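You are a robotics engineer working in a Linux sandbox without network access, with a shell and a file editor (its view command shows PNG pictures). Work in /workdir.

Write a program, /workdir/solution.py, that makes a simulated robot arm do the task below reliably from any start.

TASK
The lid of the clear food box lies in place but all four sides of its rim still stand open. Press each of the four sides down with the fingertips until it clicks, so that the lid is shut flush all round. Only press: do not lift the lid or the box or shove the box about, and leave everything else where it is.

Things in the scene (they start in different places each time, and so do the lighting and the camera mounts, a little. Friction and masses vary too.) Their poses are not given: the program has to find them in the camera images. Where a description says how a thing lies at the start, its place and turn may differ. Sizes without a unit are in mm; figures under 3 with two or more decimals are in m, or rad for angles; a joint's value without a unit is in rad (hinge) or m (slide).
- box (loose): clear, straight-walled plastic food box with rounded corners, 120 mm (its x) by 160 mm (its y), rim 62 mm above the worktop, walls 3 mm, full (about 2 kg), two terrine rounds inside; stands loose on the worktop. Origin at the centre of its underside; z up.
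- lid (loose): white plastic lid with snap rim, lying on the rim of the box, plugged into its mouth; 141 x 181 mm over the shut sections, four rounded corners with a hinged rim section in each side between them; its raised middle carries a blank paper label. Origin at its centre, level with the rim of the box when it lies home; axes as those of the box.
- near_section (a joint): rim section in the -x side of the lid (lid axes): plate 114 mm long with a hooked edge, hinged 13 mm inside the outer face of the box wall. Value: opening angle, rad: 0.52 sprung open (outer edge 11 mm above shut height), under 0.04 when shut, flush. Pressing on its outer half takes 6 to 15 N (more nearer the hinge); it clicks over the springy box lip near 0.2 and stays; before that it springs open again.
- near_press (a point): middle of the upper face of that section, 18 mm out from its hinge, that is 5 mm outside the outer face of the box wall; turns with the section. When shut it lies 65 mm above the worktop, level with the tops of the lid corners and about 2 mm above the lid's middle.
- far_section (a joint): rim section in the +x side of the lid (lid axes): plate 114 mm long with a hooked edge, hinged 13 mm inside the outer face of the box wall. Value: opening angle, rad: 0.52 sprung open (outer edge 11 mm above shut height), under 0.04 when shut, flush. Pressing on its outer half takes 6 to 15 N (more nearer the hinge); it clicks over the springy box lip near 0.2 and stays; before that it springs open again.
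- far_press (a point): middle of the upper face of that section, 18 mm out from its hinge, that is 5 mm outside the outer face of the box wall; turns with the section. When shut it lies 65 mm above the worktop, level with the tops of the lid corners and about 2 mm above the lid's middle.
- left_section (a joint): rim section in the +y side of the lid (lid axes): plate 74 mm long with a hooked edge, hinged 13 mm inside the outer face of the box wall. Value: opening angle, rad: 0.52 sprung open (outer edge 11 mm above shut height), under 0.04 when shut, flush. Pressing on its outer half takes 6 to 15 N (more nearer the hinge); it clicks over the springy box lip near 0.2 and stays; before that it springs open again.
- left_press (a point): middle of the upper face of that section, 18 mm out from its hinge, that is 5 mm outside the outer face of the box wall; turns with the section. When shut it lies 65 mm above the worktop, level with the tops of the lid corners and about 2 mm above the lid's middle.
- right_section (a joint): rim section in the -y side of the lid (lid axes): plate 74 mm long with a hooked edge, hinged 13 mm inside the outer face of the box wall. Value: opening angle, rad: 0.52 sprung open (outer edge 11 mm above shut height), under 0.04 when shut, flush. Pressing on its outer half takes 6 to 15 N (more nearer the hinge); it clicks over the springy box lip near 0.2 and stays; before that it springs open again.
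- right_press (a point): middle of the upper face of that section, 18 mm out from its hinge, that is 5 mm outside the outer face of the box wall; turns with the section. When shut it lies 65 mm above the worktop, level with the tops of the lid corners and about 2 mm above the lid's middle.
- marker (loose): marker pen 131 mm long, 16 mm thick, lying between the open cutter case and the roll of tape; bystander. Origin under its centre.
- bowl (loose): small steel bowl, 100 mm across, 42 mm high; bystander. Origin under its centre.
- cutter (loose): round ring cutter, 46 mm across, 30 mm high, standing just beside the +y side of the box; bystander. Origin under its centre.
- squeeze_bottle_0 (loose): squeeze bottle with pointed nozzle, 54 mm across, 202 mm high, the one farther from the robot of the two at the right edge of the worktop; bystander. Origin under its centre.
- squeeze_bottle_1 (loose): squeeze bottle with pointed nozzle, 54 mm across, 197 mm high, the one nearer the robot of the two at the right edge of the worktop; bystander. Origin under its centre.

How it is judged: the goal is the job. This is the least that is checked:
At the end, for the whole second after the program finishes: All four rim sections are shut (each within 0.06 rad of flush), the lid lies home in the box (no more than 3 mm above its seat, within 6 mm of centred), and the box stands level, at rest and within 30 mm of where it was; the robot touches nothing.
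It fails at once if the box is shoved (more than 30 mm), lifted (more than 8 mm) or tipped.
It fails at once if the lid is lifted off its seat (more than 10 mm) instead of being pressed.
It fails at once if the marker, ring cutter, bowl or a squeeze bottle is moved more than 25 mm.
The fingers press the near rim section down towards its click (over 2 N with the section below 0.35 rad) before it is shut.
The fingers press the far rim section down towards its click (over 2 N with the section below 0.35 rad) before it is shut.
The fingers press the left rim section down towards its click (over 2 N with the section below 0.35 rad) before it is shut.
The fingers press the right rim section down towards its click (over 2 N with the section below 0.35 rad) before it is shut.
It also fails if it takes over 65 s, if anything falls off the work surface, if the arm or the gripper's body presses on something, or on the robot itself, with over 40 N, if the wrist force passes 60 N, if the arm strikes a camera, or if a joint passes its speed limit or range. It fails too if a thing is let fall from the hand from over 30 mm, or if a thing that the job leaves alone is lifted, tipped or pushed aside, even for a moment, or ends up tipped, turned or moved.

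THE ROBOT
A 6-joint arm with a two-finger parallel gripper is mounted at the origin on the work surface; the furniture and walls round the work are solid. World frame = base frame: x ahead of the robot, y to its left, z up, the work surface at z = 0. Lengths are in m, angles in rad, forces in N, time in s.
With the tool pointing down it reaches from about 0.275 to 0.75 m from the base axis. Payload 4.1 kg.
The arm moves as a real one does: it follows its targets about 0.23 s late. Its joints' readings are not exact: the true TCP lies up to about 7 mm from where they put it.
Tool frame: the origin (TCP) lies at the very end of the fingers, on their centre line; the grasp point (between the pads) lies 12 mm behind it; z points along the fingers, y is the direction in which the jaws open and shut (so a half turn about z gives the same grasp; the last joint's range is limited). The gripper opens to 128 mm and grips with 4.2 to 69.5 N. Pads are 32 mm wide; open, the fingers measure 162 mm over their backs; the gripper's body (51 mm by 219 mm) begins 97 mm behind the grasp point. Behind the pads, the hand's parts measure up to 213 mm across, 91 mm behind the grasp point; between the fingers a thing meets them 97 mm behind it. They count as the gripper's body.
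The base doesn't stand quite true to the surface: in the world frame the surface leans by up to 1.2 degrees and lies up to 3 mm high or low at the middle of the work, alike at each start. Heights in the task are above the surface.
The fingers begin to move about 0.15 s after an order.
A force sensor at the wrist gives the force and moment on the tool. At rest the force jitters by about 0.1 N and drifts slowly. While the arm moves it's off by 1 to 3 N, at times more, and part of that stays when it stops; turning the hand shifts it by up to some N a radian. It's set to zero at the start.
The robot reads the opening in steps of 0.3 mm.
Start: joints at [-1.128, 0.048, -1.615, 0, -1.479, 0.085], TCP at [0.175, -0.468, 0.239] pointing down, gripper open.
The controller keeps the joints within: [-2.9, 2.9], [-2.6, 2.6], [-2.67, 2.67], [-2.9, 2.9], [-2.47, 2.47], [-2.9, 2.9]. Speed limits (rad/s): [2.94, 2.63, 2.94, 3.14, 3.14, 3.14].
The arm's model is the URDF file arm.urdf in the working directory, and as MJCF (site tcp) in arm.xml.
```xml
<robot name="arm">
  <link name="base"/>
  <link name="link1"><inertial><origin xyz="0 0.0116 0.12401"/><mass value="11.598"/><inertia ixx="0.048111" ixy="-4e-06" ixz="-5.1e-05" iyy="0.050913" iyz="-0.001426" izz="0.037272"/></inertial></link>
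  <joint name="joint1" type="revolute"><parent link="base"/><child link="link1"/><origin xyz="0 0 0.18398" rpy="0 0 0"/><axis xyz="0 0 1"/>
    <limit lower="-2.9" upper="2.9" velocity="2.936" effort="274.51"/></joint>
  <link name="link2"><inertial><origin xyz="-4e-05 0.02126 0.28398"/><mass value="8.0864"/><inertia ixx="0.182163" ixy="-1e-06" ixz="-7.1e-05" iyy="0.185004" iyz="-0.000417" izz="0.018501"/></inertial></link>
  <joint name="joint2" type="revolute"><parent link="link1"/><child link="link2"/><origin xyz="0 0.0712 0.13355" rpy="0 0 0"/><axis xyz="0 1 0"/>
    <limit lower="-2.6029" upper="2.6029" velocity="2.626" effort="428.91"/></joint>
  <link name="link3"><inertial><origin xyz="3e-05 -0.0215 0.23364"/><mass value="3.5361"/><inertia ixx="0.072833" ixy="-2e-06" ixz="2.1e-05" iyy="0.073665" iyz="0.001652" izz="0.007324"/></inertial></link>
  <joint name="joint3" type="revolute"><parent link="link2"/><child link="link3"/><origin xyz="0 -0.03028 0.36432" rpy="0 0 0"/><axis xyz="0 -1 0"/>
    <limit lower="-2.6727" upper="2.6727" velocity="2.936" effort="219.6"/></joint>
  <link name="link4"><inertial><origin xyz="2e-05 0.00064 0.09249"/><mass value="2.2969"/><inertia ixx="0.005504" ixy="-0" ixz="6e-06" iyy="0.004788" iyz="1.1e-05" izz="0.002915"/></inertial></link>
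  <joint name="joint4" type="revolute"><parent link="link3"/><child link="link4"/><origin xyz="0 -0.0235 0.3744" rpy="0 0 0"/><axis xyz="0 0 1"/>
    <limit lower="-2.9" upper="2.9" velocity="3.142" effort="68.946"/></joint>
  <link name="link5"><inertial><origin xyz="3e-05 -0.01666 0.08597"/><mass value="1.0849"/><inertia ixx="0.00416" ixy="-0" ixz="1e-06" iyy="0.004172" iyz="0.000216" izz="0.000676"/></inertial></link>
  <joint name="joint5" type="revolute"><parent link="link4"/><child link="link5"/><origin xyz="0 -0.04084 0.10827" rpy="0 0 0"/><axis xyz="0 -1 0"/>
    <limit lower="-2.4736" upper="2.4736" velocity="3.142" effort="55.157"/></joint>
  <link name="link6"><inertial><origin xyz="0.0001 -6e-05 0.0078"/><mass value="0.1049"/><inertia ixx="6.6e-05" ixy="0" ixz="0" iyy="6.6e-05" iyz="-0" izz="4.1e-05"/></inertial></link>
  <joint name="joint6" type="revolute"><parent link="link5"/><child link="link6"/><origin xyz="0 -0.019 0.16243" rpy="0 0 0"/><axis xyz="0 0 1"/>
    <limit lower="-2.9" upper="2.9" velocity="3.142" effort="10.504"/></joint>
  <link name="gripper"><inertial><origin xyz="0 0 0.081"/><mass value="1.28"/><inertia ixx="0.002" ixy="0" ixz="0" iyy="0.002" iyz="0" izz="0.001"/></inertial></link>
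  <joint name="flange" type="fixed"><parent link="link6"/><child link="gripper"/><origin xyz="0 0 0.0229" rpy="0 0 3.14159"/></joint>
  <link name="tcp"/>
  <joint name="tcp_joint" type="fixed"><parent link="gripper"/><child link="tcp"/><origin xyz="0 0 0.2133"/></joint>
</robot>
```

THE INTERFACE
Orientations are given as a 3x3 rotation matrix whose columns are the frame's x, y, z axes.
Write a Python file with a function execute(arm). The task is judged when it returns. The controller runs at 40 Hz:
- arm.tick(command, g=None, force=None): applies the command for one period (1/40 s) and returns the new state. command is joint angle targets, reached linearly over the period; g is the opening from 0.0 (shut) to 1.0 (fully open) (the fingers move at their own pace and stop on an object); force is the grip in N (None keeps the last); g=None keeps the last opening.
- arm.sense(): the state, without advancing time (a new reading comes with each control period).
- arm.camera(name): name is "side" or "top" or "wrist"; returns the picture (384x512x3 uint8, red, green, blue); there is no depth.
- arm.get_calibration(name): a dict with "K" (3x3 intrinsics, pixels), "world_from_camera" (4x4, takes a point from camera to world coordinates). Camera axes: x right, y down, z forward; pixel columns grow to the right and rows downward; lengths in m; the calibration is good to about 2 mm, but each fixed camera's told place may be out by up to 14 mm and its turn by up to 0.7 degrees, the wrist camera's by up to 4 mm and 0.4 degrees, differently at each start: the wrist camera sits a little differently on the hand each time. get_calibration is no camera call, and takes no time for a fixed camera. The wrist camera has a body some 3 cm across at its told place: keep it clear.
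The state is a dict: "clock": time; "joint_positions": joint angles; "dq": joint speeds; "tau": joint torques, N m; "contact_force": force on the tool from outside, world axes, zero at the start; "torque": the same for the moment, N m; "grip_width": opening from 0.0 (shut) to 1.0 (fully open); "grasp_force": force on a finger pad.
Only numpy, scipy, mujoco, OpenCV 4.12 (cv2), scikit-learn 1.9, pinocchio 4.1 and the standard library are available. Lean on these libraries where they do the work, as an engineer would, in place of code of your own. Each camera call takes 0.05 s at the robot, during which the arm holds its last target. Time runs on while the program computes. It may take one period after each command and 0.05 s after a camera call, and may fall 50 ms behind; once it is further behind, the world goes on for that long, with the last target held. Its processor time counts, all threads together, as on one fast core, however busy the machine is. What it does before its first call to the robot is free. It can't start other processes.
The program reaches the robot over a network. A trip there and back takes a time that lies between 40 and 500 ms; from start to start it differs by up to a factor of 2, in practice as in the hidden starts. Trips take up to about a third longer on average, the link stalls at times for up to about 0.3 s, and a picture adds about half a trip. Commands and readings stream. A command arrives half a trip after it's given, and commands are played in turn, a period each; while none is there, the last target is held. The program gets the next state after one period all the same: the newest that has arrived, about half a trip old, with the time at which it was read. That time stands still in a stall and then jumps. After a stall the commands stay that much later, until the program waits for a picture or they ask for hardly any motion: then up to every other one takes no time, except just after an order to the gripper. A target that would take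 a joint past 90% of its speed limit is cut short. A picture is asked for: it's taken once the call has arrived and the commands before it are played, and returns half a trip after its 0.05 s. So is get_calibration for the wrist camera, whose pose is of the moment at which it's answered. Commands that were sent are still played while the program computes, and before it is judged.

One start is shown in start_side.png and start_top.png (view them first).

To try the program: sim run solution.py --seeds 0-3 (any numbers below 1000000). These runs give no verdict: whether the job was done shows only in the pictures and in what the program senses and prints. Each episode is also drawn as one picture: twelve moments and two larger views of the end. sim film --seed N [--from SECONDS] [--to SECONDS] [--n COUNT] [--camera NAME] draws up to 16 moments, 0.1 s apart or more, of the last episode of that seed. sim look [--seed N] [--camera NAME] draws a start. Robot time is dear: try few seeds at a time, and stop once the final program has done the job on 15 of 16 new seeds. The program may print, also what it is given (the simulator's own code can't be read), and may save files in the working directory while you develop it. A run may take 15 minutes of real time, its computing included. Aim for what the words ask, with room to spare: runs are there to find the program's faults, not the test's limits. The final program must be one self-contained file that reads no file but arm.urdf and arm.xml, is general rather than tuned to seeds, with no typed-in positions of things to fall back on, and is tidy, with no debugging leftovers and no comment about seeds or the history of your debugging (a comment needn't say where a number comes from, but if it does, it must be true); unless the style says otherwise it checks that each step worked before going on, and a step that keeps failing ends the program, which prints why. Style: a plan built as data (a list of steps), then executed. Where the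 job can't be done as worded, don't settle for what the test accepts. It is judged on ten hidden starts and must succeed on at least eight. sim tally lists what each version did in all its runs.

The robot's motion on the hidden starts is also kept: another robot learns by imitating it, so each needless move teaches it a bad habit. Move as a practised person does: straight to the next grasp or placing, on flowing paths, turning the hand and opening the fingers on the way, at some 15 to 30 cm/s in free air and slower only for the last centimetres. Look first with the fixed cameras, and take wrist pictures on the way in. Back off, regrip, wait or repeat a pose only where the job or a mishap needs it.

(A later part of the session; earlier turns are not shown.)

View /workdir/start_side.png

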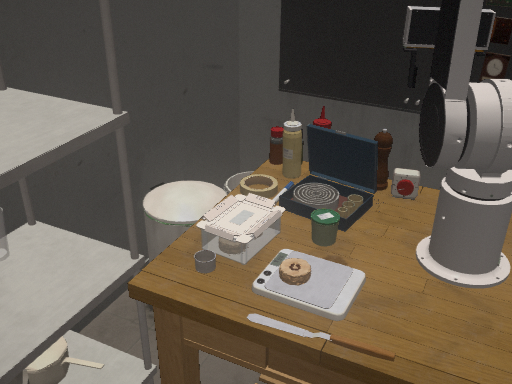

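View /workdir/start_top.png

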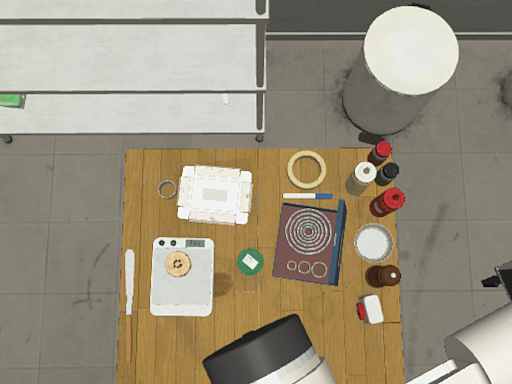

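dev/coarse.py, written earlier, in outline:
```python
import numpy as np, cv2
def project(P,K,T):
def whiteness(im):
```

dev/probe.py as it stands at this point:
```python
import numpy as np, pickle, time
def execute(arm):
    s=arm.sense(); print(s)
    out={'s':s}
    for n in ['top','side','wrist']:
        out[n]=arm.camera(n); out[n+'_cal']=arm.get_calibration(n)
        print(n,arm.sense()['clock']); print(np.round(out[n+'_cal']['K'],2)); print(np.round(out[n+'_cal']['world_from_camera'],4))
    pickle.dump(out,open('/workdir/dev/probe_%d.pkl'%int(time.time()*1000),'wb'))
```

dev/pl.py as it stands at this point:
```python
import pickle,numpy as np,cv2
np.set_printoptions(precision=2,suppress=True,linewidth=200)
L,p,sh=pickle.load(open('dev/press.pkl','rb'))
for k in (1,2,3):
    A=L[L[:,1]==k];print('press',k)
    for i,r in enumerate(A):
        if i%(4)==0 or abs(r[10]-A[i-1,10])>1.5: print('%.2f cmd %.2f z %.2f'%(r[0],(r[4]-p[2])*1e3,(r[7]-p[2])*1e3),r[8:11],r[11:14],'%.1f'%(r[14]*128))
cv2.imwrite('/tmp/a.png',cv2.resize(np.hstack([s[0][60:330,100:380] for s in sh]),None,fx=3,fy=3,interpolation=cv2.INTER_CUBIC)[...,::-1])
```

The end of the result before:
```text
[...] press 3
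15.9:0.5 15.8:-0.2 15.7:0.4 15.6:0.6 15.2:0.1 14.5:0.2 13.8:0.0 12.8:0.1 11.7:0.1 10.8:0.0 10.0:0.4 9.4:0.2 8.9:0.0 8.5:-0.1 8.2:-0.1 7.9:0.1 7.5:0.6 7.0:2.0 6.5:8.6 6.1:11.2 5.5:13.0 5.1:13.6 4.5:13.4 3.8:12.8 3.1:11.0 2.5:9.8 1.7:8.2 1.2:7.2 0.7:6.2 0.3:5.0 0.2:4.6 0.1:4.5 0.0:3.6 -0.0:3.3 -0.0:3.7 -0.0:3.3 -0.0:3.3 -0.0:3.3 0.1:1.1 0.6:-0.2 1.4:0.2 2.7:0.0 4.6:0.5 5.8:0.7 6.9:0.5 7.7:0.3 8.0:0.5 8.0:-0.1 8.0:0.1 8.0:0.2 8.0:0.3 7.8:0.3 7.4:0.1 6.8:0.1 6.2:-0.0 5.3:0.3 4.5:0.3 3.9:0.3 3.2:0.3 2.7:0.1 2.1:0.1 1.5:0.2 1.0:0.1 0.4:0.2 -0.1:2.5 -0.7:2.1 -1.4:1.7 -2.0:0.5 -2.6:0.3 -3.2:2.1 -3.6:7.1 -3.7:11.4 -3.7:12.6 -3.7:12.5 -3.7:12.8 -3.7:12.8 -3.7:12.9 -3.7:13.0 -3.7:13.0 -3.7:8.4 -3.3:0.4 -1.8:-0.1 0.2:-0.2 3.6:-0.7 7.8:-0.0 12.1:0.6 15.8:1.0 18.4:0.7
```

```bash
cd /workdir; python3 - <<'E'
import pickle,numpy as np
np.set_printoptions(precision=3,suppress=True)
L,p,sh=pickle.load(open('dev/press_a.pkl','rb'))
ex=np.array([np.cos(p[3]),np.sin(p[3]),0]);ey=np.array([-ex[1],ex[0],0])
for k in (2,3):
    A=L[L[:,1]==k];W=A[:,8:14]-A[20:70,8:14].mean(0);z=A[:,7]-p[2]
    m=(W[:,2]>1.5)&(z>-.003)&(A[:,4]<A[:,7]);W=W[m]
    print(k,np.linalg.lstsq(np.c_[W[:,:3]@ey,W[:,2]],W[:,3:]@ex,rcond=None)[0], 'fixed contact:',np.polyfit(W[:,:3]@ey,W[:,3:]@ex-W[:,2]*.004*(1 if k==2 else -1),1))
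A=L[L[:,1]==1];W=A[:,8:14]-A[20:70,8:14].mean(0)
for Lv in (.2362,):
  M=W[:,3:]-np.cross([0,0,-Lv],W[:,:3]);d=-(M@ey)/.064
  print(' | '.join('%.1f: %.1f %.1f'%((z-p[2])*1e3,(f+x)/2,(f-x)/2) for z,f,x in list(zip(A[:,7],W[:,2],d))[100:220:2]))
i=np.where(L[:,1]==1)[0][-1];print([(round(r[0]-L[i,0],2),round(r[14]*128)) for r in L[i:i+64:4]])
E
for s in $(seq 30 99); do p=$(sim look --seed $s --camera top | awk '{print $2}'); mv $p dev/top/$s.png; done
cat > dev/c2.py <<'E'
import numpy as np,cv2,pickle,glob,sys
from coarse import project,LID_HALF,SHUT_Z
cal=pickle.load(open(sorted(glob.glob('dev/probe_*.pkl'))[0],'rb'))['top_cal']
def f(im,lo,wd,wi,core):
    cell=.004
    xs=np.arange(.15,.87,cell); ys=np.arange(-.6,.6,cell)
    X,Y=np.meshgrid(xs,ys,indexing='ij')
    uv=project(np.dstack([X,Y,np.full_like(X,SHUT_Z)]),cal['K'],cal['world_from_camera']).astype(np.float32)
    plan=cv2.remap(im.min(2).astype(np.float32),uv,None,cv2.INTER_LINEAR)
    white=np.clip((plan/np.percentile(plan,97)-lo)/wd,0,1).astype(np.float32)
    g=np.arange(-33,34)*cell; GX,GY=np.meshgrid(g,g,indexing='ij');S=[]
    for yaw in np.radians(np.arange(-90,90,4)):
        c,s=np.cos(yaw),np.sin(yaw)
        out=np.maximum(abs(c*GX+s*GY)-LID_HALF[0],abs(c*GY-s*GX)-LID_HALF[1])
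        ins=out<-.004;co=out<-.024;ring=(out>.002)&(out<.014)
        S.append(cv2.filter2D(white,-1,(wi*ins/ins.sum()+core*co/co.sum()-ring/ring.sum()).astype(np.float32))-wi-core+1)
    S=np.array(S);S[:,np.hypot(X,Y)>.75]=-9;a,i,j=np.unravel_index(S.argmax(),S.shape)
    R=np.where(np.hypot(X-xs[i],Y-ys[j])>.08,S.max(0),-9);u,v=np.unravel_index(R.argmax(),R.shape)
    return xs[i],ys[j],a*4-90,S.max(),R.max(),xs[u],ys[v]
ims=[cv2.imread(f'dev/top/{s}.png') for s in range(100)]
for par in [(.55,.2,4,0),(.55,.2,2,4),(.6,.2,1.5,6),(.5,.15,3,6)]:
    r=np.array([f(im,*par) for im in ims]);o=np.argsort(r[:,3]-r[:,4])[:4];print(par,r[:,:5].min(0).round(2),r[:,:5].max(0).round(2));print(np.c_[o,r[o]].round(2).tolist())
E
python3 dev/c2.py
```

```text
2 [0.207 0.03 ] fixed contact: [0.223 0.049]
3 [0.249 0.009] fixed contact: [0.242 0.08 ]
8.4: -0.2 0.2 | 8.2: -0.4 0.5 | 7.8: -0.3 0.6 | 7.5: -0.1 -0.0 | 7.3: 0.1 0.1 | 7.0: 0.2 0.3 | 6.7: 0.4 0.5 | 6.5: 0.7 1.0 | 6.2: 0.2 1.9 | 5.9: 1.9 1.6 | 5.7: 4.1 1.3 | 5.5: 5.4 0.7 | 5.3: 6.3 0.5 | 5.1: 6.7 1.7 | 5.0: 7.5 3.6 | 4.8: 8.2 5.7 | 4.7: 8.7 6.4 | 4.6: 9.7 7.8 | 4.5: 11.6 7.0 | 4.3: 10.5 8.1 | 4.0: 11.4 9.8 | 3.8: 11.6 9.6 | 3.6: 12.0 9.2 | 3.3: 11.4 9.5 | 3.0: 11.6 8.9 | 2.7: 11.3 8.8 | 2.3: 10.9 8.8 | 2.0: 9.4 9.0 | 1.6: 7.4 9.4 | 1.2: 5.2 8.8 | 0.7: 5.1 7.1 | 0.2: 5.2 5.8 | -0.3: 4.8 4.9 | -0.7: 4.1 3.8 | -1.0: 2.8 4.1 | -1.4: 2.2 3.0 | -1.8: 1.5 2.5 | -2.3: 0.7 1.6 | -2.8: -1.1 1.0 | -3.4: -0.6 0.5 | -3.8: -0.2 0.4 | -4.1: 1.6 0.6 | -4.3: 7.1 1.8 | -4.3: 7.9 2.0 | -4.4: 9.0 1.9 | -4.4: 9.9 2.5 | -4.5: 14.9 1.8 | -4.6: 19.5 1.4 | -4.6: 21.4 2.1 | -4.7: 22.5 3.8 | -4.7: 27.1 4.2 | -4.8: 30.4 4.2 | -4.8: 33.3 4.0 | -4.9: 36.4 4.5 | -4.9: 38.6 4.6 | -4.9: 39.9 4.7 | -4.9: 40.5 4.6 | -4.9: 40.7 4.6 | -4.9: 40.9 4.9 | -4.9: 40.9 5.1
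[(np.float64(0.0), 112), (np.float64(0.1), 112), (np.float64(0.21), 112), (np.float64(0.31), 97), (np.float64(0.41), 77), (np.float64(0.5), 58), (np.float64(0.6), 37), (np.float64(0.7), 16), (np.float64(0.8), 2), (np.float64(0.91), 1), (np.float64(1.0), 1), (np.float64(1.1), 1), (np.float64(1.2), 1), (np.float64(1.31), 1), (np.float64(1.4), 1), (np.float64(1.51), 1)]
(0.55, 0.2, 4, 0) [  0.45   0.08 -38.     0.6    0.3 ] [ 0.62  0.26 42.    0.98  0.58]
[[2.0, 0.59, 0.2, -6.0, 0.65, 0.58, 0.33, 0.22], [99.0, 0.61, 0.17, 14.0, 0.6, 0.45, 0.31, 0.28], [50.0, 0.62, 0.16, 30.0, 0.61, 0.46, 0.31, 0.22], [98.0, 0.56, 0.18, 6.0, 0.7, 0.51, 0.25, 0.24]]
(0.55, 0.2, 2, 4) [  0.45   0.08 -38.     0.61   0.17] [ 0.62  0.26 42.    0.99  0.39]
[[99.0, 0.61, 0.17, 14.0, 0.61, 0.33, 0.69, 0.17], [43.0, 0.6, 0.19, 14.0, 0.67, 0.39, 0.28, 0.28], [14.0, 0.58, 0.23, 22.0, 0.67, 0.33, 0.26, 0.23], [2.0, 0.59, 0.2, -6.0, 0.69, 0.33, 0.69, 0.2]]
(0.6, 0.2, 1.5, 6) [  0.45   0.08 -38.     0.63   0.25] [ 0.62  0.26 46.    0.99  0.46]
[[99.0, 0.6, 0.17, 18.0, 0.63, 0.43, 0.68, 0.17], [14.0, 0.58, 0.23, 22.0, 0.69, 0.43, 0.25, 0.23], [43.0, 0.6, 0.19, 14.0, 0.68, 0.41, 0.27, 0.28], [50.0, 0.62, 0.17, 34.0, 0.65, 0.37, 0.27, 0.21]]
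(0.5, 0.15, 3, 6) [  0.45   0.08 -38.     0.58   0.13] [ 0.62  0.26 42.    0.99  0.44]
[[2.0, 0.59, 0.2, -6.0, 0.66, 0.42, 0.33, 0.22], [98.0, 0.56, 0.18, 6.0, 0.66, 0.41, 0.26, 0.24], [99.0, 0.61, 0.17, 14.0, 0.58, 0.31, 0.31, 0.28], [86.0, 0.6, 0.2, 6.0, 0.69, 0.42, 0.31, 0.24]]
```

```bash
cd /workdir; cat > solution.py <<'E'
"""Shut the four rim sections of a food box lid by pressing them with the fingertips.

The top camera finds the lid and a wrist picture on the way in refines its pose.
The spread fingers press the two long sections together, so that the box is not
tipped where it stands at the worktop's edge; the shut fingers then press the two
short ones. Each press is felt through: the click first, then the hard stop.
"""
from collections import deque
from dataclasses import dataclass

import cv2
import mujoco
import numpy as np
from scipy.interpolate import BPoly
from scipy.optimize import least_squares
from scipy.spatial.transform import Rotation

# Robot
DT = 1 / 40
UP = np.array([0.0, 0.0, 1.0])
FULL_OPENING = 0.128
TIP_THICKNESS = 0.016
GRIP_FORCE = 15.0
SENSOR_TO_TCP = 0.2362
MAX_REACH = 0.75
JOINT_LIMITS = np.array([2.9, 2.6, 2.67, 2.9, 2.47, 2.9])

# Lid, in its own axes, with the origin level with the shut sections
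SHUT_HEIGHT = 0.065
LID_HALF_SIZE = np.array([0.0705, 0.0905])
CORNER_OUTER = np.array([0.066, 0.085])
CORNER_INNER = np.array([0.0385, 0.058])
CORNER_RADIUS = 0.011

# Free motion
SPEED = 0.28
ACCELERATION = 0.6
TRANSIT_HEIGHT = 0.29       # draws the path well over the bottles
VIEW_HEIGHT = 0.085         # fingertips above the lid
HOP_HEIGHT = 0.03

# Pressing. The arm lags and is stiff, so the force is bounded by limiting the
# lead: how far the target may run ahead of the measured fingertip.
PRESS_SPEED = 0.02
PRESS_LEAD = 0.0065
CREEP_LEAD = 0.0012
CREEP_LEAD_PER_NEWTON = 4e-5
CREEP_LEAD_PER_SECOND = 3e-4
HOLD_LEAD = 0.0002
QUICK_STROKE = 0.0075       # below the first touch; the rest is crept
MIN_CLICK_STROKE = 0.004
TOUCH_FORCE = 2.0
MIN_CLICK_FORCE = 3.5
STOP_FORCE_RISE = 5.0
MAX_FORCE = {1: 22.0, 2: 36.0}      # by number of sections pressed
MAX_ROLL = np.radians(2.5)
PRESS_TIMEOUT = 7.0
ATTEMPTS = 3


class StepFailed(Exception):
    """A step did not have its intended effect."""


def turn(axis, angle):
    return Rotation.from_euler(axis, angle).as_matrix()


def on_lid(lid, points):
    """World coordinates of lid points; lid is (x, y, z, yaw)."""
    return np.asarray(points) @ turn("z", lid[3]).T + lid[:3]


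# ---------------------------------------------------------------- vision

def project(points, calibration):
    K, pose = calibration["K"], calibration["world_from_camera"]
    local = (points - pose[:3, 3]) @ pose[:3, :3]
    return local[..., :2] / local[..., 2:] * np.diag(K)[:2] + K[:2, 2]


def sample(image, pixels):
    return cv2.remap(image, pixels.astype(np.float32), None, cv2.INTER_LINEAR)


def detect_lid(image, calibration):
    """Rough lid pose: the all-white rectangle of the lid's size in a plan view."""
    cell = 0.004
    x, y = np.meshgrid(np.arange(0.15, 0.87, cell), np.arange(-0.6, 0.6, cell), indexing="ij")
    plane = np.dstack([x, y, np.full_like(x, SHUT_HEIGHT)])
    plan = sample(image.min(axis=2).astype(np.float32), project(plane, calibration))
    white = np.clip((plan / np.percentile(plan, 97) - 0.55) / 0.2, 0, 1).astype(np.float32)
    reachable = np.hypot(x, y) < MAX_REACH

    patch = np.moveaxis(np.mgrid[-33:34, -33:34], 0, -1) * cell
    best_score, best = -np.inf, None
    for yaw in np.radians(np.arange(-90, 90, 4)):
        outside = (abs(patch @ turn("z", yaw)[:2, :2]) - LID_HALF_SIZE).max(axis=-1)
        middle, whole, surround = outside < -0.024, outside < -0.004, abs(outside - 0.008) < 0.006
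        kernel = 4 * middle / middle.sum() + 2 * whole / whole.sum() - surround / surround.sum()
        score = np.where(reachable, cv2.filter2D(white, -1, kernel.astype(np.float32)) - 5, -np.inf)
        peak = np.unravel_index(score.argmax(), score.shape)
        if score[peak] > best_score:
            best_score, best = score[peak], np.append(plane[peak], yaw)
    if best_score < 0.4:
        raise StepFailed(f"no lid in the top picture (best match {best_score:.2f} of 1)")
    return best


def corner_outline():
    """Points and edge normals along the lid's four fixed corners."""
    (ox, oy), (ix, iy), r = CORNER_OUTER, CORNER_INNER, CORNER_RADIUS
    points, normals = [], []
    for start, end, normal in [((ox, iy + 0.004, 0), (ox, oy - r, 0), (1, 0, 0)),
                               ((ix + 0.003, oy, 0), (ox - r, oy, 0), (0, 1, 0)),
                               ((ix, iy + 0.012, 0), (ix, oy - 0.002, 0), (1, 0, 0))]:
        points += list(np.linspace(start, end, 4))
        normals += [normal] * 4
    for angle in np.radians([18, 36, 54, 72]):
        normals.append(turn("z", angle)[:, 0])
        points.append((ox - r, oy - r, 0) + r * normals[-1])
    mirrors = np.array([[1, 1, 1], [1, -1, 1], [-1, 1, 1], [-1, -1, 1]])[:, None]
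    return (mirrors * points).reshape(-1, 3), (mirrors * normals).reshape(-1, 3)


def fit_lid(image, calibration, guess):
    """Exact lid pose: the corner outline fitted to the edges in a close picture."""
    points, normals = corner_outline()
    smooth = cv2.GaussianBlur(image.astype(np.float32), (0, 0), 0.9)
    grad_u = cv2.Sobel(smooth, -1, 1, 0, scale=1 / 8)
    grad_v = cv2.Sobel(smooth, -1, 0, 1, scale=1 / 8)

    def outline(lid):
        pixels = project(on_lid(lid, points), calibration)
        across = project(on_lid(lid, points + 1e-3 * normals), calibration) - pixels
        return pixels, (across / np.linalg.norm(across, axis=1, keepdims=True)).astype(np.float32)

    def contrast(pixels, across):
        slope = sample(grad_u, pixels) * across[:, :1] + sample(grad_v, pixels) * across[:, 1:]
        return np.sqrt(np.einsum("...c,...c", slope, slope) / 3)

    steps = np.arange(-0.04, 0.041, 0.0025)
    shifts = np.array(np.meshgrid(steps, steps, [0.0])).reshape(3, -1).T
    best_score, lid = -np.inf, None
    for twist in np.radians(np.arange(-6, 7, 2)):
        turned = guess + (0, 0, 0, twist)
        pixels = project(on_lid(turned, points) + shifts[:, None], calibration)
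        score = np.tanh(contrast(pixels, outline(turned)[1]) / 6).mean(axis=1)
        if score.max() > best_score:
            best_score, lid = score.max(), turned + np.append(shifts[score.argmax()], 0)

    for reach in (4, 3, 2):
        pixels, across = outline(lid)
        offsets = np.arange(-reach, reach + 0.1, 0.25)
        profile = contrast(pixels + offsets[:, None, None] * across, across)
        offset = offsets[profile.argmax(axis=0)]
        found = (profile.max(axis=0) > 3) & (abs(offset) < reach)
        if found.mean() < 0.5:
            raise StepFailed("the lid's corners do not show in the wrist picture")
        edges = pixels + offset[:, None] * across
        fit = least_squares(
            lambda pose: ((project(on_lid(pose, points), calibration) - edges) * across).sum(axis=1)[found],
            lid, loss="cauchy", f_scale=0.5, x_scale=[1, 1, 1, 10])
        lid = fit.x
    matched = (abs(fit.fun) < 1).sum() / len(points)
    if matched < 0.55 or abs(lid[2] - SHUT_HEIGHT) > 0.02:
        raise StepFailed(f"the wrist picture does not fit the lid ({matched:.0%} of its outline, "
                         f"{lid[2] * 1000:.0f} mm high)")
    return lid


# ---------------------------------------------------------------- motion

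class Hand:
    """Cartesian control of the downward-pointing hand.

    A pose is a position, the yaw of the tool's x axis and a small roll about
    that axis, which raises the finger on the tool's -y side.
    """

    def __init__(self, arm):
        self.model = mujoco.MjModel.from_xml_path("arm.xml")
        self.data = mujoco.MjData(self.model)
        self.arm = arm
        self.state = arm.sense()
        self.joints = np.array(self.state["joint_positions"])
        self.position, axes = self.forward(self.joints)
        self.yaw, self.roll = np.arctan2(axes[1, 0], axes[0, 0]), 0.0
        self.speed = 0.0

    def forward(self, joints):
        self.data.qpos[:] = joints
        mujoco.mj_kinematics(self.model, self.data)
        return self.data.site_xpos[0].copy(), self.data.site_xmat[0].reshape(3, 3).copy()

    def measured(self):
        return self.forward(self.state["joint_positions"])

    def inverse(self, position, yaw, roll=0.0):
        wanted = turn("z", yaw) @ turn("x", np.pi + roll)
        joints, jacobian = self.joints.copy(), np.zeros((6, 6))
        for _ in range(60):
            here, axes = self.forward(joints)
            error = np.r_[position - here, Rotation.from_matrix(wanted @ axes.T).as_rotvec()]
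            if np.linalg.norm(error) < 1e-6:
                return joints
            mujoco.mj_comPos(self.model, self.data)
            mujoco.mj_jacSite(self.model, self.data, jacobian[:3], jacobian[3:], 0)
            step = np.linalg.solve(jacobian, error)
            joints += step / max(1.0, abs(step).max() / 0.2)
        raise StepFailed(f"cannot reach {np.round(position, 3)}")

    def command(self, position, yaw, roll, opening=None):
        joints = self.inverse(position, yaw, roll)
        if (abs(joints) > JOINT_LIMITS).any():
            raise StepFailed(f"a joint would leave its range at {np.round(position, 3)}")
        self.joints, self.position, self.yaw, self.roll = joints, position, yaw, roll
        if opening is None:
            self.state = self.arm.tick(joints)
        else:
            self.state = self.arm.tick(joints, opening / FULL_OPENING, GRIP_FORCE)

    def glide(self, controls, yaw, end_speed=0.0, opening=None):
        """Follow a Bezier curve from here, turning and setting the fingers on the way."""
        knots = np.array([self.position, *controls])
        path = BPoly(knots[:, None], [0, 1])(np.linspace(0, 1, 400))
        along = np.r_[0, np.cumsum(np.linalg.norm(np.diff(path, axis=0), axis=1))]
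        length = max(along[-1], 1e-9)
        speed = np.minimum(SPEED, np.sqrt(np.minimum(
            2 * ACCELERATION * along, end_speed ** 2 + 2 * ACCELERATION * (length - along))))
        times = np.r_[0, np.cumsum(2 * np.diff(along) / np.maximum(speed[1:] + speed[:-1], 1e-6))]
        start_yaw, start_roll = self.yaw, self.roll
        for t in np.linspace(0, times[-1], int(times[-1] / DT) + 2)[1:]:
            distance = np.interp(t, times, along)
            blend = (1 - np.cos(np.pi * distance / length)) / 2
            self.command(np.array([np.interp(distance, along, axis) for axis in path.T]),
                         start_yaw + blend * (yaw - start_yaw), (1 - blend) * start_roll,
                         opening if distance > 0.005 else None)

    def wait_until(self, condition, complaint):
        for _ in range(int(2.0 / DT)):
            if condition():
                return
            self.state = self.arm.tick(self.joints)
        raise StepFailed(complaint)

    def settle(self, tolerance):
        self.wait_until(lambda: np.linalg.norm(self.measured()[0] - self.position) < tolerance,
                        "the hand did not arrive")

    def load(self):
        """Upward force on the fingertips and its moment about the tool's x axis at the TCP."""
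        axes = self.measured()[1]
        force = np.asarray(self.state["contact_force"])
        moment = self.state["torque"] - np.cross(SENSOR_TO_TCP * axes[:, 2], force)
        return np.array([force[2], moment @ axes[:, 0]])


# ---------------------------------------------------------------- steps

class Job:
    """What is known so far."""

    def __init__(self, arm):
        self.arm = arm
        self.hand = Hand(arm)
        self.lid = None
        self.stop_height = None     # TCP reading on a shut section, once felt
        self.clicked = set()

    def hand_yaw(self):
        """The yaw at which the jaws open along the lid's x axis."""
        return self.lid[3] - np.pi / 2

    def view_point(self):
        return on_lid(self.lid, VIEW_HEIGHT * UP)

    def back_off(self):
        """Rise to the viewing pose with the fingers open."""
        view = self.view_point()
        above = np.append(self.hand.position[:2], view[2])
        self.hand.glide([above, view], self.hand_yaw(), opening=FULL_OPENING)
        self.hand.wait_until(lambda: self.hand.state["grip_width"] > 0.9, "the fingers did not open")


@dataclass
class FindLid:
    name: str

    def run(self, job, retry):
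        job.lid = detect_lid(job.arm.camera("top"), job.arm.get_calibration("top"))
        # The lid looks the same after a half turn: take the smaller turn the wrist allows.
        change = (job.hand_yaw() - job.hand.yaw + np.pi / 2) % np.pi - np.pi / 2
        for option in (change, change - np.copysign(np.pi, change)):
            job.lid[3] = job.hand.yaw + option + np.pi / 2
            if (abs(job.hand.inverse(job.view_point(), job.hand_yaw())) < JOINT_LIMITS - 0.3).all():
                return
        raise StepFailed("the lid is out of the arm's range")


@dataclass
class Approach:
    name: str

    def run(self, job, retry):
        view = job.view_point()
        leave = np.append(0.6 * job.hand.position[:2] + 0.4 * view[:2], TRANSIT_HEIGHT)
        job.hand.glide([leave, np.append(view[:2], TRANSIT_HEIGHT), view], job.hand_yaw())
        job.hand.settle(0.003)


@dataclass
class MeasureLid:
    name: str

    def run(self, job, retry):
        if retry:
            job.hand.glide([job.hand.position + 0.025 * UP], job.hand.yaw)
        job.hand.settle(0.003)
        job.lid = fit_lid(job.arm.camera("wrist"), job.arm.get_calibration("wrist"), job.lid)


@dataclass
class Press:
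    """Press one section with the shut fingers, or two opposite ones with one finger each."""
    name: str
    centre: tuple
    opening: float

    def run(self, job, retry):
        hand = job.hand
        if retry:
            job.back_off()
            MeasureLid(self.name).run(job, False)
        if job.stop_height is None:
            expected, tolerance = job.lid[2], 0.009
        else:
            expected, tolerance = job.stop_height, 0.005
        start = on_lid(job.lid, (*self.centre, 0))
        start[2] = expected + 0.012 + tolerance

        leave = np.append(hand.position[:2], max(hand.position[2] - HOP_HEIGHT, expected + 1.5 * HOP_HEIGHT))
        hand.glide([leave, start + HOP_HEIGHT * UP, start], job.hand_yaw(), PRESS_SPEED, self.opening)
        hand.wait_until(lambda: abs(hand.state["grip_width"] * FULL_OPENING - self.opening) < 0.03,
                        "the fingers did not reach their opening")
        try:
            height = self.push(job, expected, expected - tolerance, gently=retry)
        finally:
            hand.position = np.append(hand.position[:2], max(hand.position[2], hand.measured()[0][2]))
        if abs(height - expected) > tolerance:
            raise StepFailed(f"stopped {(height - expected) * 1000:+.1f} mm from the height of a shut section")
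        job.stop_height = job.stop_height or height

    def push(self, job, expected, lowest, gently):
        """Push through the click until each finger is on the hard stop; return its height."""
        hand = job.hand
        half_span = (self.opening + TIP_THICKNESS) / 2
        sides = np.array([1.0, -1.0]) if self.opening else np.zeros(1)
        start = hand.position
        targets = np.full(len(sides), start[2])
        troughs = np.full(len(sides), np.inf)
        stopped = np.zeros(len(sides), bool)
        unloaded = deque([hand.load()], maxlen=6)
        touch, peak, creep_time = None, 0.0, 0.0

        for _ in range(int(PRESS_TIMEOUT / DT)):
            tcp, axes = hand.measured()
            heights = tcp[2] - sides * half_span * axes[2, 1]
            if tcp[2] > start[2]:
                unloaded.append(hand.load())
            force, moment = hand.load() - np.mean(unloaded, axis=0)
            shares = (force + sides * moment / half_span) / len(sides)

            if self.name in job.clicked:
                troughs = np.minimum(troughs, shares)
                stopped |= (shares > troughs + STOP_FORCE_RISE) & (tcp[2] < start[2])
                if stopped.all():
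                    return tcp[2]
            elif touch is None:
                if force > TOUCH_FORCE and tcp[2] < start[2]:
                    touch, peak = tcp[2], force
            else:
                peak = max(peak, force)
                if force < peak / 2 and peak > MIN_CLICK_FORCE and touch - tcp[2] > MIN_CLICK_STROKE:
                    job.clicked.add(self.name)
                elif force < TOUCH_FORCE / 2:
                    touch = None
            if force > MAX_FORCE[len(sides)]:
                raise StepFailed(f"blocked with {force:.0f} N")
            if tcp[2] < lowest - 0.001:
                raise StepFailed("felt no section under the fingers")

            lead = CREEP_LEAD + CREEP_LEAD_PER_SECOND * creep_time
            if self.name in job.clicked:
                creep_time += DT * (touch is not None or force > TOUCH_FORCE)
            else:
                lead += CREEP_LEAD_PER_NEWTON * max(force, 0.0)
            floors = (heights if stopped.any() else np.full(len(sides), tcp[2])) - lead
            if not gently:
                quick_end = expected + 0.001 if touch is None else touch - QUICK_STROKE
                floors = np.minimum(floors, max(quick_end, tcp[2] - PRESS_LEAD))
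            targets = np.minimum(targets, np.maximum(targets - PRESS_SPEED * DT, floors))
            targets[stopped] = np.maximum(targets, heights - HOLD_LEAD)[stopped]
            roll = (targets[0] - targets[-1]) / (2 * half_span)
            if abs(roll) > MAX_ROLL:
                raise StepFailed("one finger found no stop")
            hand.command(np.append(start[:2], targets.mean()), hand.yaw, roll)
        raise StepFailed("felt no click and stop in time")


@dataclass
class Withdraw:
    name: str

    def run(self, job, retry):
        hand = job.hand
        hand.glide([np.append(hand.position[:2], job.view_point()[2])], hand.yaw)
        hand.settle(0.01)


PLAN = [
    FindLid("find the lid"),
    Approach("move over the lid"),
    MeasureLid("measure the lid"),
    Press("press both long sections", centre=(0.0, 0.0), opening=0.112),
    Press("press the first short section", centre=(0.0, 0.087), opening=0.0),
    Press("press the second short section", centre=(0.0, -0.087), opening=0.0),
    Withdraw("lift the hand clear"),
]


def execute(arm):
    job = Job(arm)
    for step in PLAN:
        for attempt in range(ATTEMPTS):
            try:
                step.run(job, retry=attempt > 0)
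                break
            except StepFailed as failure:
                print(f"Could not {step.name}: {failure}")
        else:
            print(f"Giving up after {ATTEMPTS} attempts to {step.name}.")
            if isinstance(step, Press):
                PLAN[-1].run(job, retry=False)
            return
    print("All four sections clicked and were pressed to their stops.")
E
sed -i '/^        self.speed = 0.0$/d' solution.py
cat > dev/wrap.py <<'E'
import sys
src=open('/workdir/solution.py').read().replace('def execute(arm):','def execute0(arm):')
src+=(open(sys.argv[1]).read() if len(sys.argv)>1 else '')+'''
import pickle,time
def execute(arm):
    log=[];shots=[];info={}
    class A:
        def tick(s,q,*a):
            st=arm.tick(q,*a);log.append((np.array(q),st));return st
        def sense(s):return arm.sense()
        def camera(s,n):
            im=arm.camera(n);shots.append([n,im]);return im
        def get_calibration(s,n):
            c=arm.get_calibration(n);shots[-1].append(c);return c
    push0=Press.push;fit0=fit_lid;info['press']=[];info['fit']=[]
    def push(self,job,*a,**k):
        i=len(log);h=np.nan
        try:
            h=push0(self,job,*a,**k);return h
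        finally:
            info['press'].append((i,len(log),h,job.lid.copy()));print('press t=%.1f..%.1f stop %.1f roll %.2f'%(log[i-1][1]['clock'],log[-1][1]['clock'],(h-job.lid[2])*1e3,np.degrees(job.hand.roll)))
    def fit(im,c,g):
        r=fit0(im,c,g);info['fit'].append((g.copy(),r));print('lid',r.round(4),'top err',((r-g)*1e3).round(0));return r
    Press.push=push;globals()['fit_lid']=fit
    execute0(A());print('end',arm.sense()['clock'])
    h=Hand(arm);lid=info['fit'][0][1];h.glide([on_lid(lid,.07*UP)],h.yaw,opening=FULL_OPENING)
    for _ in range(14):arm.tick(h.joints)
    im=arm.camera('wrist');c=arm.get_calibration('wrist');shots.append(['wrist',im,c]);print('lid moved',((fit0(im,c,lid)-lid)*1e3).round(1))
    pickle.dump((log,shots,info),open('/workdir/dev/run_%d.pkl'%int(time.time()*1000),'wb'))
'''
open('/workdir/dev/logged.py','w').write(src)
E
cat > dev/plot.py <<'E'
import sys,glob,pickle,numpy as np,cv2,mujoco
m=mujoco.MjModel.from_xml_path('arm.xml');d=mujoco.MjData(m)
def fk(q):
    d.qpos[:]=q;mujoco.mj_kinematics(m,d);return d.site_xpos[0].copy(),d.site_xmat[0].reshape(3,3).copy()
rows=[]
for f in sorted(glob.glob('dev/run_*.pkl'))[-int(sys.argv[1]):]:
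    log,shots,info=pickle.load(open(f,'rb'));row=[]
    for i,j,h,lid in info['press'][:3]:
        im=np.full((330,480,3),255,np.uint8);seg=log[i:j+22]
        if np.isnan(h):h=lid[2]
        for v in range(0,41,10):cv2.line(im,(0,300-v*7),(480,300-v*7),(210,210,210));cv2.putText(im,str(v),(0,298-v*7),0,.35,(0,0,0))
        for t in range(5):cv2.line(im,(t*120,0),(t*120,330),(210,210,210))
        cv2.line(im,((j-i)*3,0),((j-i)*3,330),(120,120,120))
        Z=[];
        for q,s in seg:
            p,R=fk(s['joint_positions']);F=s['contact_force'];M=(s['torque']-np.cross(.2362*R[:,2],F))@R[:,0]
            Z.append([(fk(q)[0][2]-h)*2e3,(p[2]-h)*2e3,F[2],(F[2]+M/.064)/2,(F[2]-M/.064)/2])
        Z=np.array(Z)
        for k,c in enumerate([(255,180,120),(255,0,0),(0,0,255),(0,160,0),(200,0,200)][:5 if not row else 3]):
            cv2.polylines(im,[np.c_[np.arange(len(Z))*3,300-Z[:,k]*7].astype(np.int32)],False,c,1,cv2.LINE_AA)
        row.append(im)
    while len(row)<3:row.append(np.zeros((330,480,3),np.uint8))
    row.append(cv2.resize(shots[-1][1][70:310,110:350,::-1],(330,330),interpolation=cv2.INTER_CUBIC));rows.append(np.hstack(row))
cv2.imwrite('/tmp/a.png',np.vstack(rows))
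E
python3 dev/wrap.py; sim run dev/logged.py --seeds 2; sim run dev/logged.py --seeds 50; python3 dev/plot.py 2
```

View /tmp/a.png

```text
seed 2: ran (18.31 s, 0.08 s of it while the program computed)
  peaks (forces smoothed over 0.04 s; joint_speed as a share of its limit): {'wrist_N': 21.31, 'joint_speed': 0.29}
  printed:
    lid [ 0.5671  0.1797  0.0652 -0.0752] top err [-15.  -8.   0.  30.]
    press t=4.9..8.5 stop -5.0 roll -1.00
    press t=9.3..11.4 stop -5.9 roll 0.00
    press t=12.5..14.6 stop -3.9 roll 0.00
    All four sections clicked and were pressed to their stops.
    end 15.5333
    lid moved [1.1 0.2 0.9 0.4]
seed 2 drawn, picture: /workdir/pics/film_7_2.png
1 run
seed 50: ran (17.36 s, 0.06 s of it while the program computed)
  peaks (forces smoothed over 0.04 s; joint_speed as a share of its limit): {'wrist_N': 14.3, 'joint_speed': 0.23}
  printed:
    lid [0.6034 0.1504 0.0663 0.5595] top err [ 13.  -2.   1. -34.]
    press t=4.7..6.9 stop -3.0 roll 0.98
    press t=7.8..9.9 stop -6.4 roll 0.00
    press t=11.0..13.8 stop -5.8 roll 0.00
    All four sections clicked and were pressed to their stops.
    end 14.7417
    lid moved [ 1.8 -0.7  0.6 -1.9]
seed 50 drawn, picture: /workdir/pics/film_8_50.png
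1 run
```

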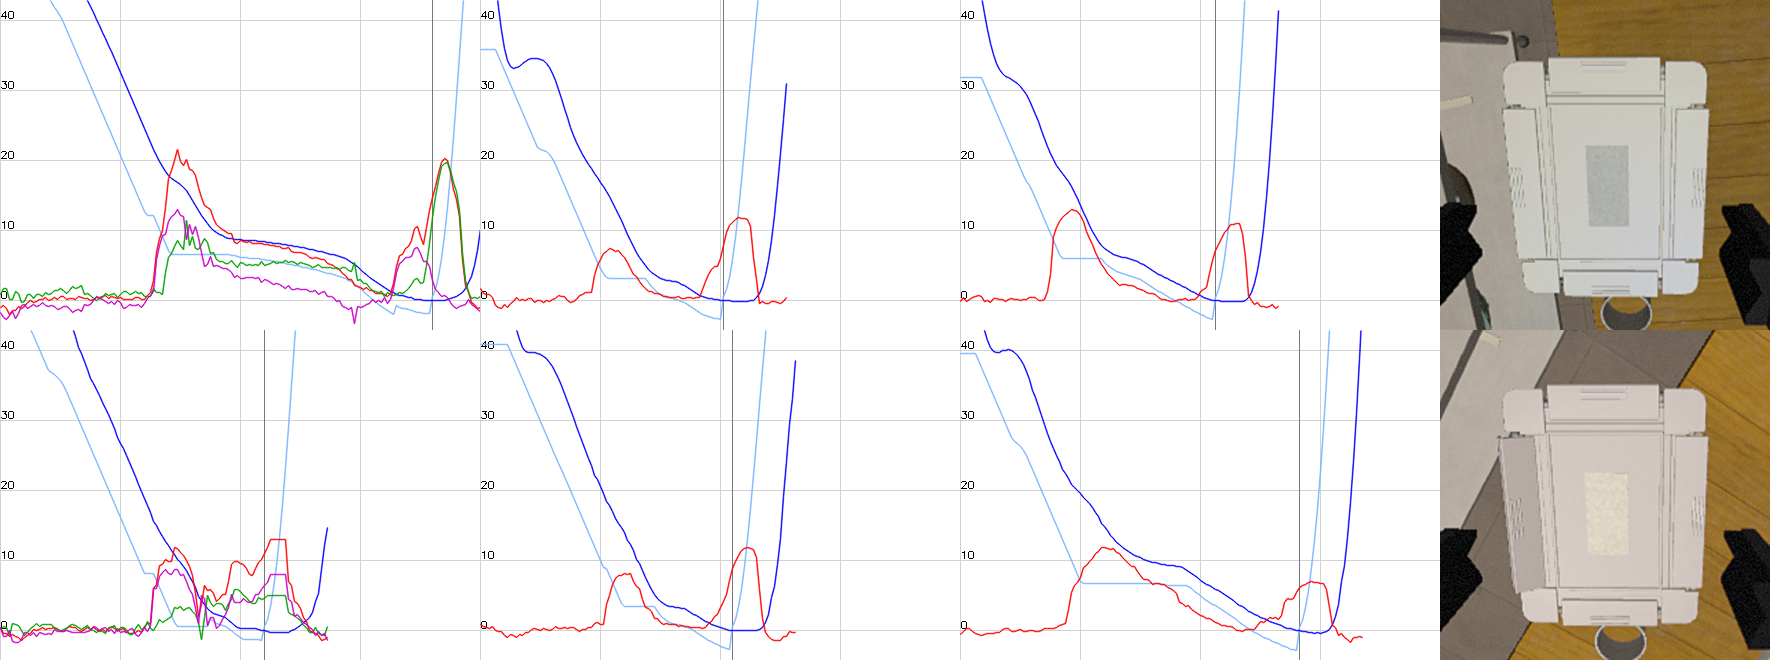

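```bash
cd /workdir; sim film --seed 50 --from 5.6 --to 7.6 --n 6 --camera side; cat > dev/dump.py <<'E'
import sys,glob,pickle,numpy as np,cv2,mujoco
np.set_printoptions(precision=1,suppress=True,linewidth=200)
m=mujoco.MjModel.from_xml_path('arm.xml');d=mujoco.MjData(m)
def fk(q):
    d.qpos[:]=q;mujoco.mj_kinematics(m,d);return d.site_xpos[0].copy(),d.site_xmat[0].reshape(3,3).copy()
log,shots,info=pickle.load(open(sorted(glob.glob('dev/run_*.pkl'))[-int(sys.argv[1])],'rb'))
i,j,h,lid=info['press'][int(sys.argv[2])]
for q,s in log[i+int(sys.argv[3]):j+12:2]:
    p,R=fk(s['joint_positions']);pc,Rc=fk(q);F=s['contact_force'];M=(s['torque']-np.cross(.2362*R[:,2],F))@R[:,0];S=np.array([1,-1])
    print('%.2f'%s['clock'],'cmd',(pc[2]-S*.064*Rc[2,1]-lid[2])*1e3,'z',(p[2]-S*.064*R[2,1]-lid[2])*1e3,'F',F@R,'sh',(F[2]+S*M/.064)/2,'%.1f'%(s['grip_width']*128))
cv2.imwrite('/tmp/b.png',cv2.resize(np.hstack([shots[1][1],shots[-1][1]])[...,::-1],None,fx=1.8,fy=1.8,interpolation=cv2.INTER_CUBIC))
E
python3 dev/dump.py 1 0 44; ls -t pics | head -1
```

View /tmp/b.png

View /workdir/pics/film_8_50.png

```text
picture: /workdir/pics/part_0_50.png
5.79 cmd [3. 3.] z [8.4 8.4] F [ 0.7 -0.1  0.5] sh [-0.7  0.2] 112.1
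5.84 cmd [2. 2.] z [7.4 7.4] F [0.9 0.6 0.1] sh [ 0.8 -0.9] 112.1
5.89 cmd [1. 1.] z [6.4 6.4] F [ 0.9  0.8 -0.6] sh [0.2 0.3] 112.1
5.94 cmd [1. 1.] z [5.4 5.4] F [ 1.   1.1 -0.9] sh [0.2 0.7] 112.1
5.99 cmd [0.5 0.5] z [4.4 4.5] F [ 0.4  2.6 -6.6] sh [0.7 5.9] 112.1
6.04 cmd [-0.5 -0.5] z [3.5 3.8] F [ 0.2  4.6 -9.4] sh [1.1 8.2] 112.1
6.09 cmd [-1.5 -1.5] z [2.8 3.2] F [-0.2  6.2 -9.8] sh [1.7 8.1] 112.1
6.14 cmd [-2.5 -2.5] z [2.2 2.6] F [  0.6   6.5 -11.8] sh [3.2 8.6] 112.1
6.19 cmd [-2.7 -2.7] z [1.7 2. ] F [  1.1   7.2 -11.1] sh [3.3 7.8] 112.1
6.24 cmd [-2.7 -2.7] z [1.1 1.4] F [ 2.1  7.1 -9.9] sh [3.  6.9] 112.1
6.29 cmd [-2.7 -2.7] z [0.3 0.6] F [ 3.4  5.9 -7.8] sh [2.7 5.1] 112.1
6.35 cmd [-2.7 -2.7] z [-0.6 -0.6] F [ 3.  0. -2.] sh [1. 1.] 112.1
6.39 cmd [-2.7 -2.7] z [-1.2 -1.2] F [ 0.6  0.2 -6.3] sh [1.8 4.5] 112.1
6.44 cmd [-1.6 -2.7] z [-1.6 -1.7] F [ 0.4 -0.7 -5.8] sh [3.9 1.9] 112.1
6.49 cmd [-1.9 -3.1] z [-1.9 -2. ] F [-0.2 -0.2 -4.1] sh [3.8 0.2] 112.1
6.54 cmd [-2.1 -3.3] z [-2.  -2.1] F [ 0.4 -0.2 -5. ] sh [3.6 1.5] 112.1
6.59 cmd [-2.2 -3.5] z [-2.2 -2.4] F [ 0.8  1.6 -7. ] sh [3.7 3.3] 112.1
6.64 cmd [-2.5 -3.9] z [-2.5 -2.8] F [-0.2  2.4 -9.8] sh [5.8 3.9] 112.1
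6.69 cmd [-2.8 -4.3] z [-2.6 -3.2] F [ 0.1  1.8 -9.5] sh [5.6 3.9] 112.1
6.74 cmd [-2.8 -4.5] z [-2.6 -3.3] F [-0.   1.4 -8.8] sh [4.6 4.1] 112.1
6.79 cmd [-2.7 -4.6] z [-2.5 -3.4] F [ 0.1  1.6 -7.8] sh [3.8 4. ] 112.1
6.84 cmd [-2.6 -4.8] z [-2.4 -3.5] F [-0.3  2.2 -9.7] sh [4.6 5. ] 112.1
6.89 cmd [-1.7 -3.9] z [-2.5 -3.7] F [ -0.5   2.3 -10.9] sh [4.5 6.4] 112.1
6.94 cmd [-0.2 -2.4] z [-2.5 -3.8] F [ -1.    3.3 -13. ] sh [5. 8.] 112.1
6.94 cmd [2.7 0.5] z [-2.5 -3.8] F [ -1.    3.3 -13. ] sh [5. 8.] 112.1
6.94 cmd [7.  4.9] z [-2.5 -3.8] F [ -1.    3.3 -13. ] sh [5. 8.] 112.1
7.09 cmd [12.5 10.4] z [-2.4 -4. ] F [-0.7  2.6 -6.9] sh [2.5 4.4] 112.1
7.14 cmd [18.5 16.5] z [-2.1 -3.8] F [ 0.5  1.6 -4.1] sh [2.1 2. ] 112.1
part_0_50.png
```

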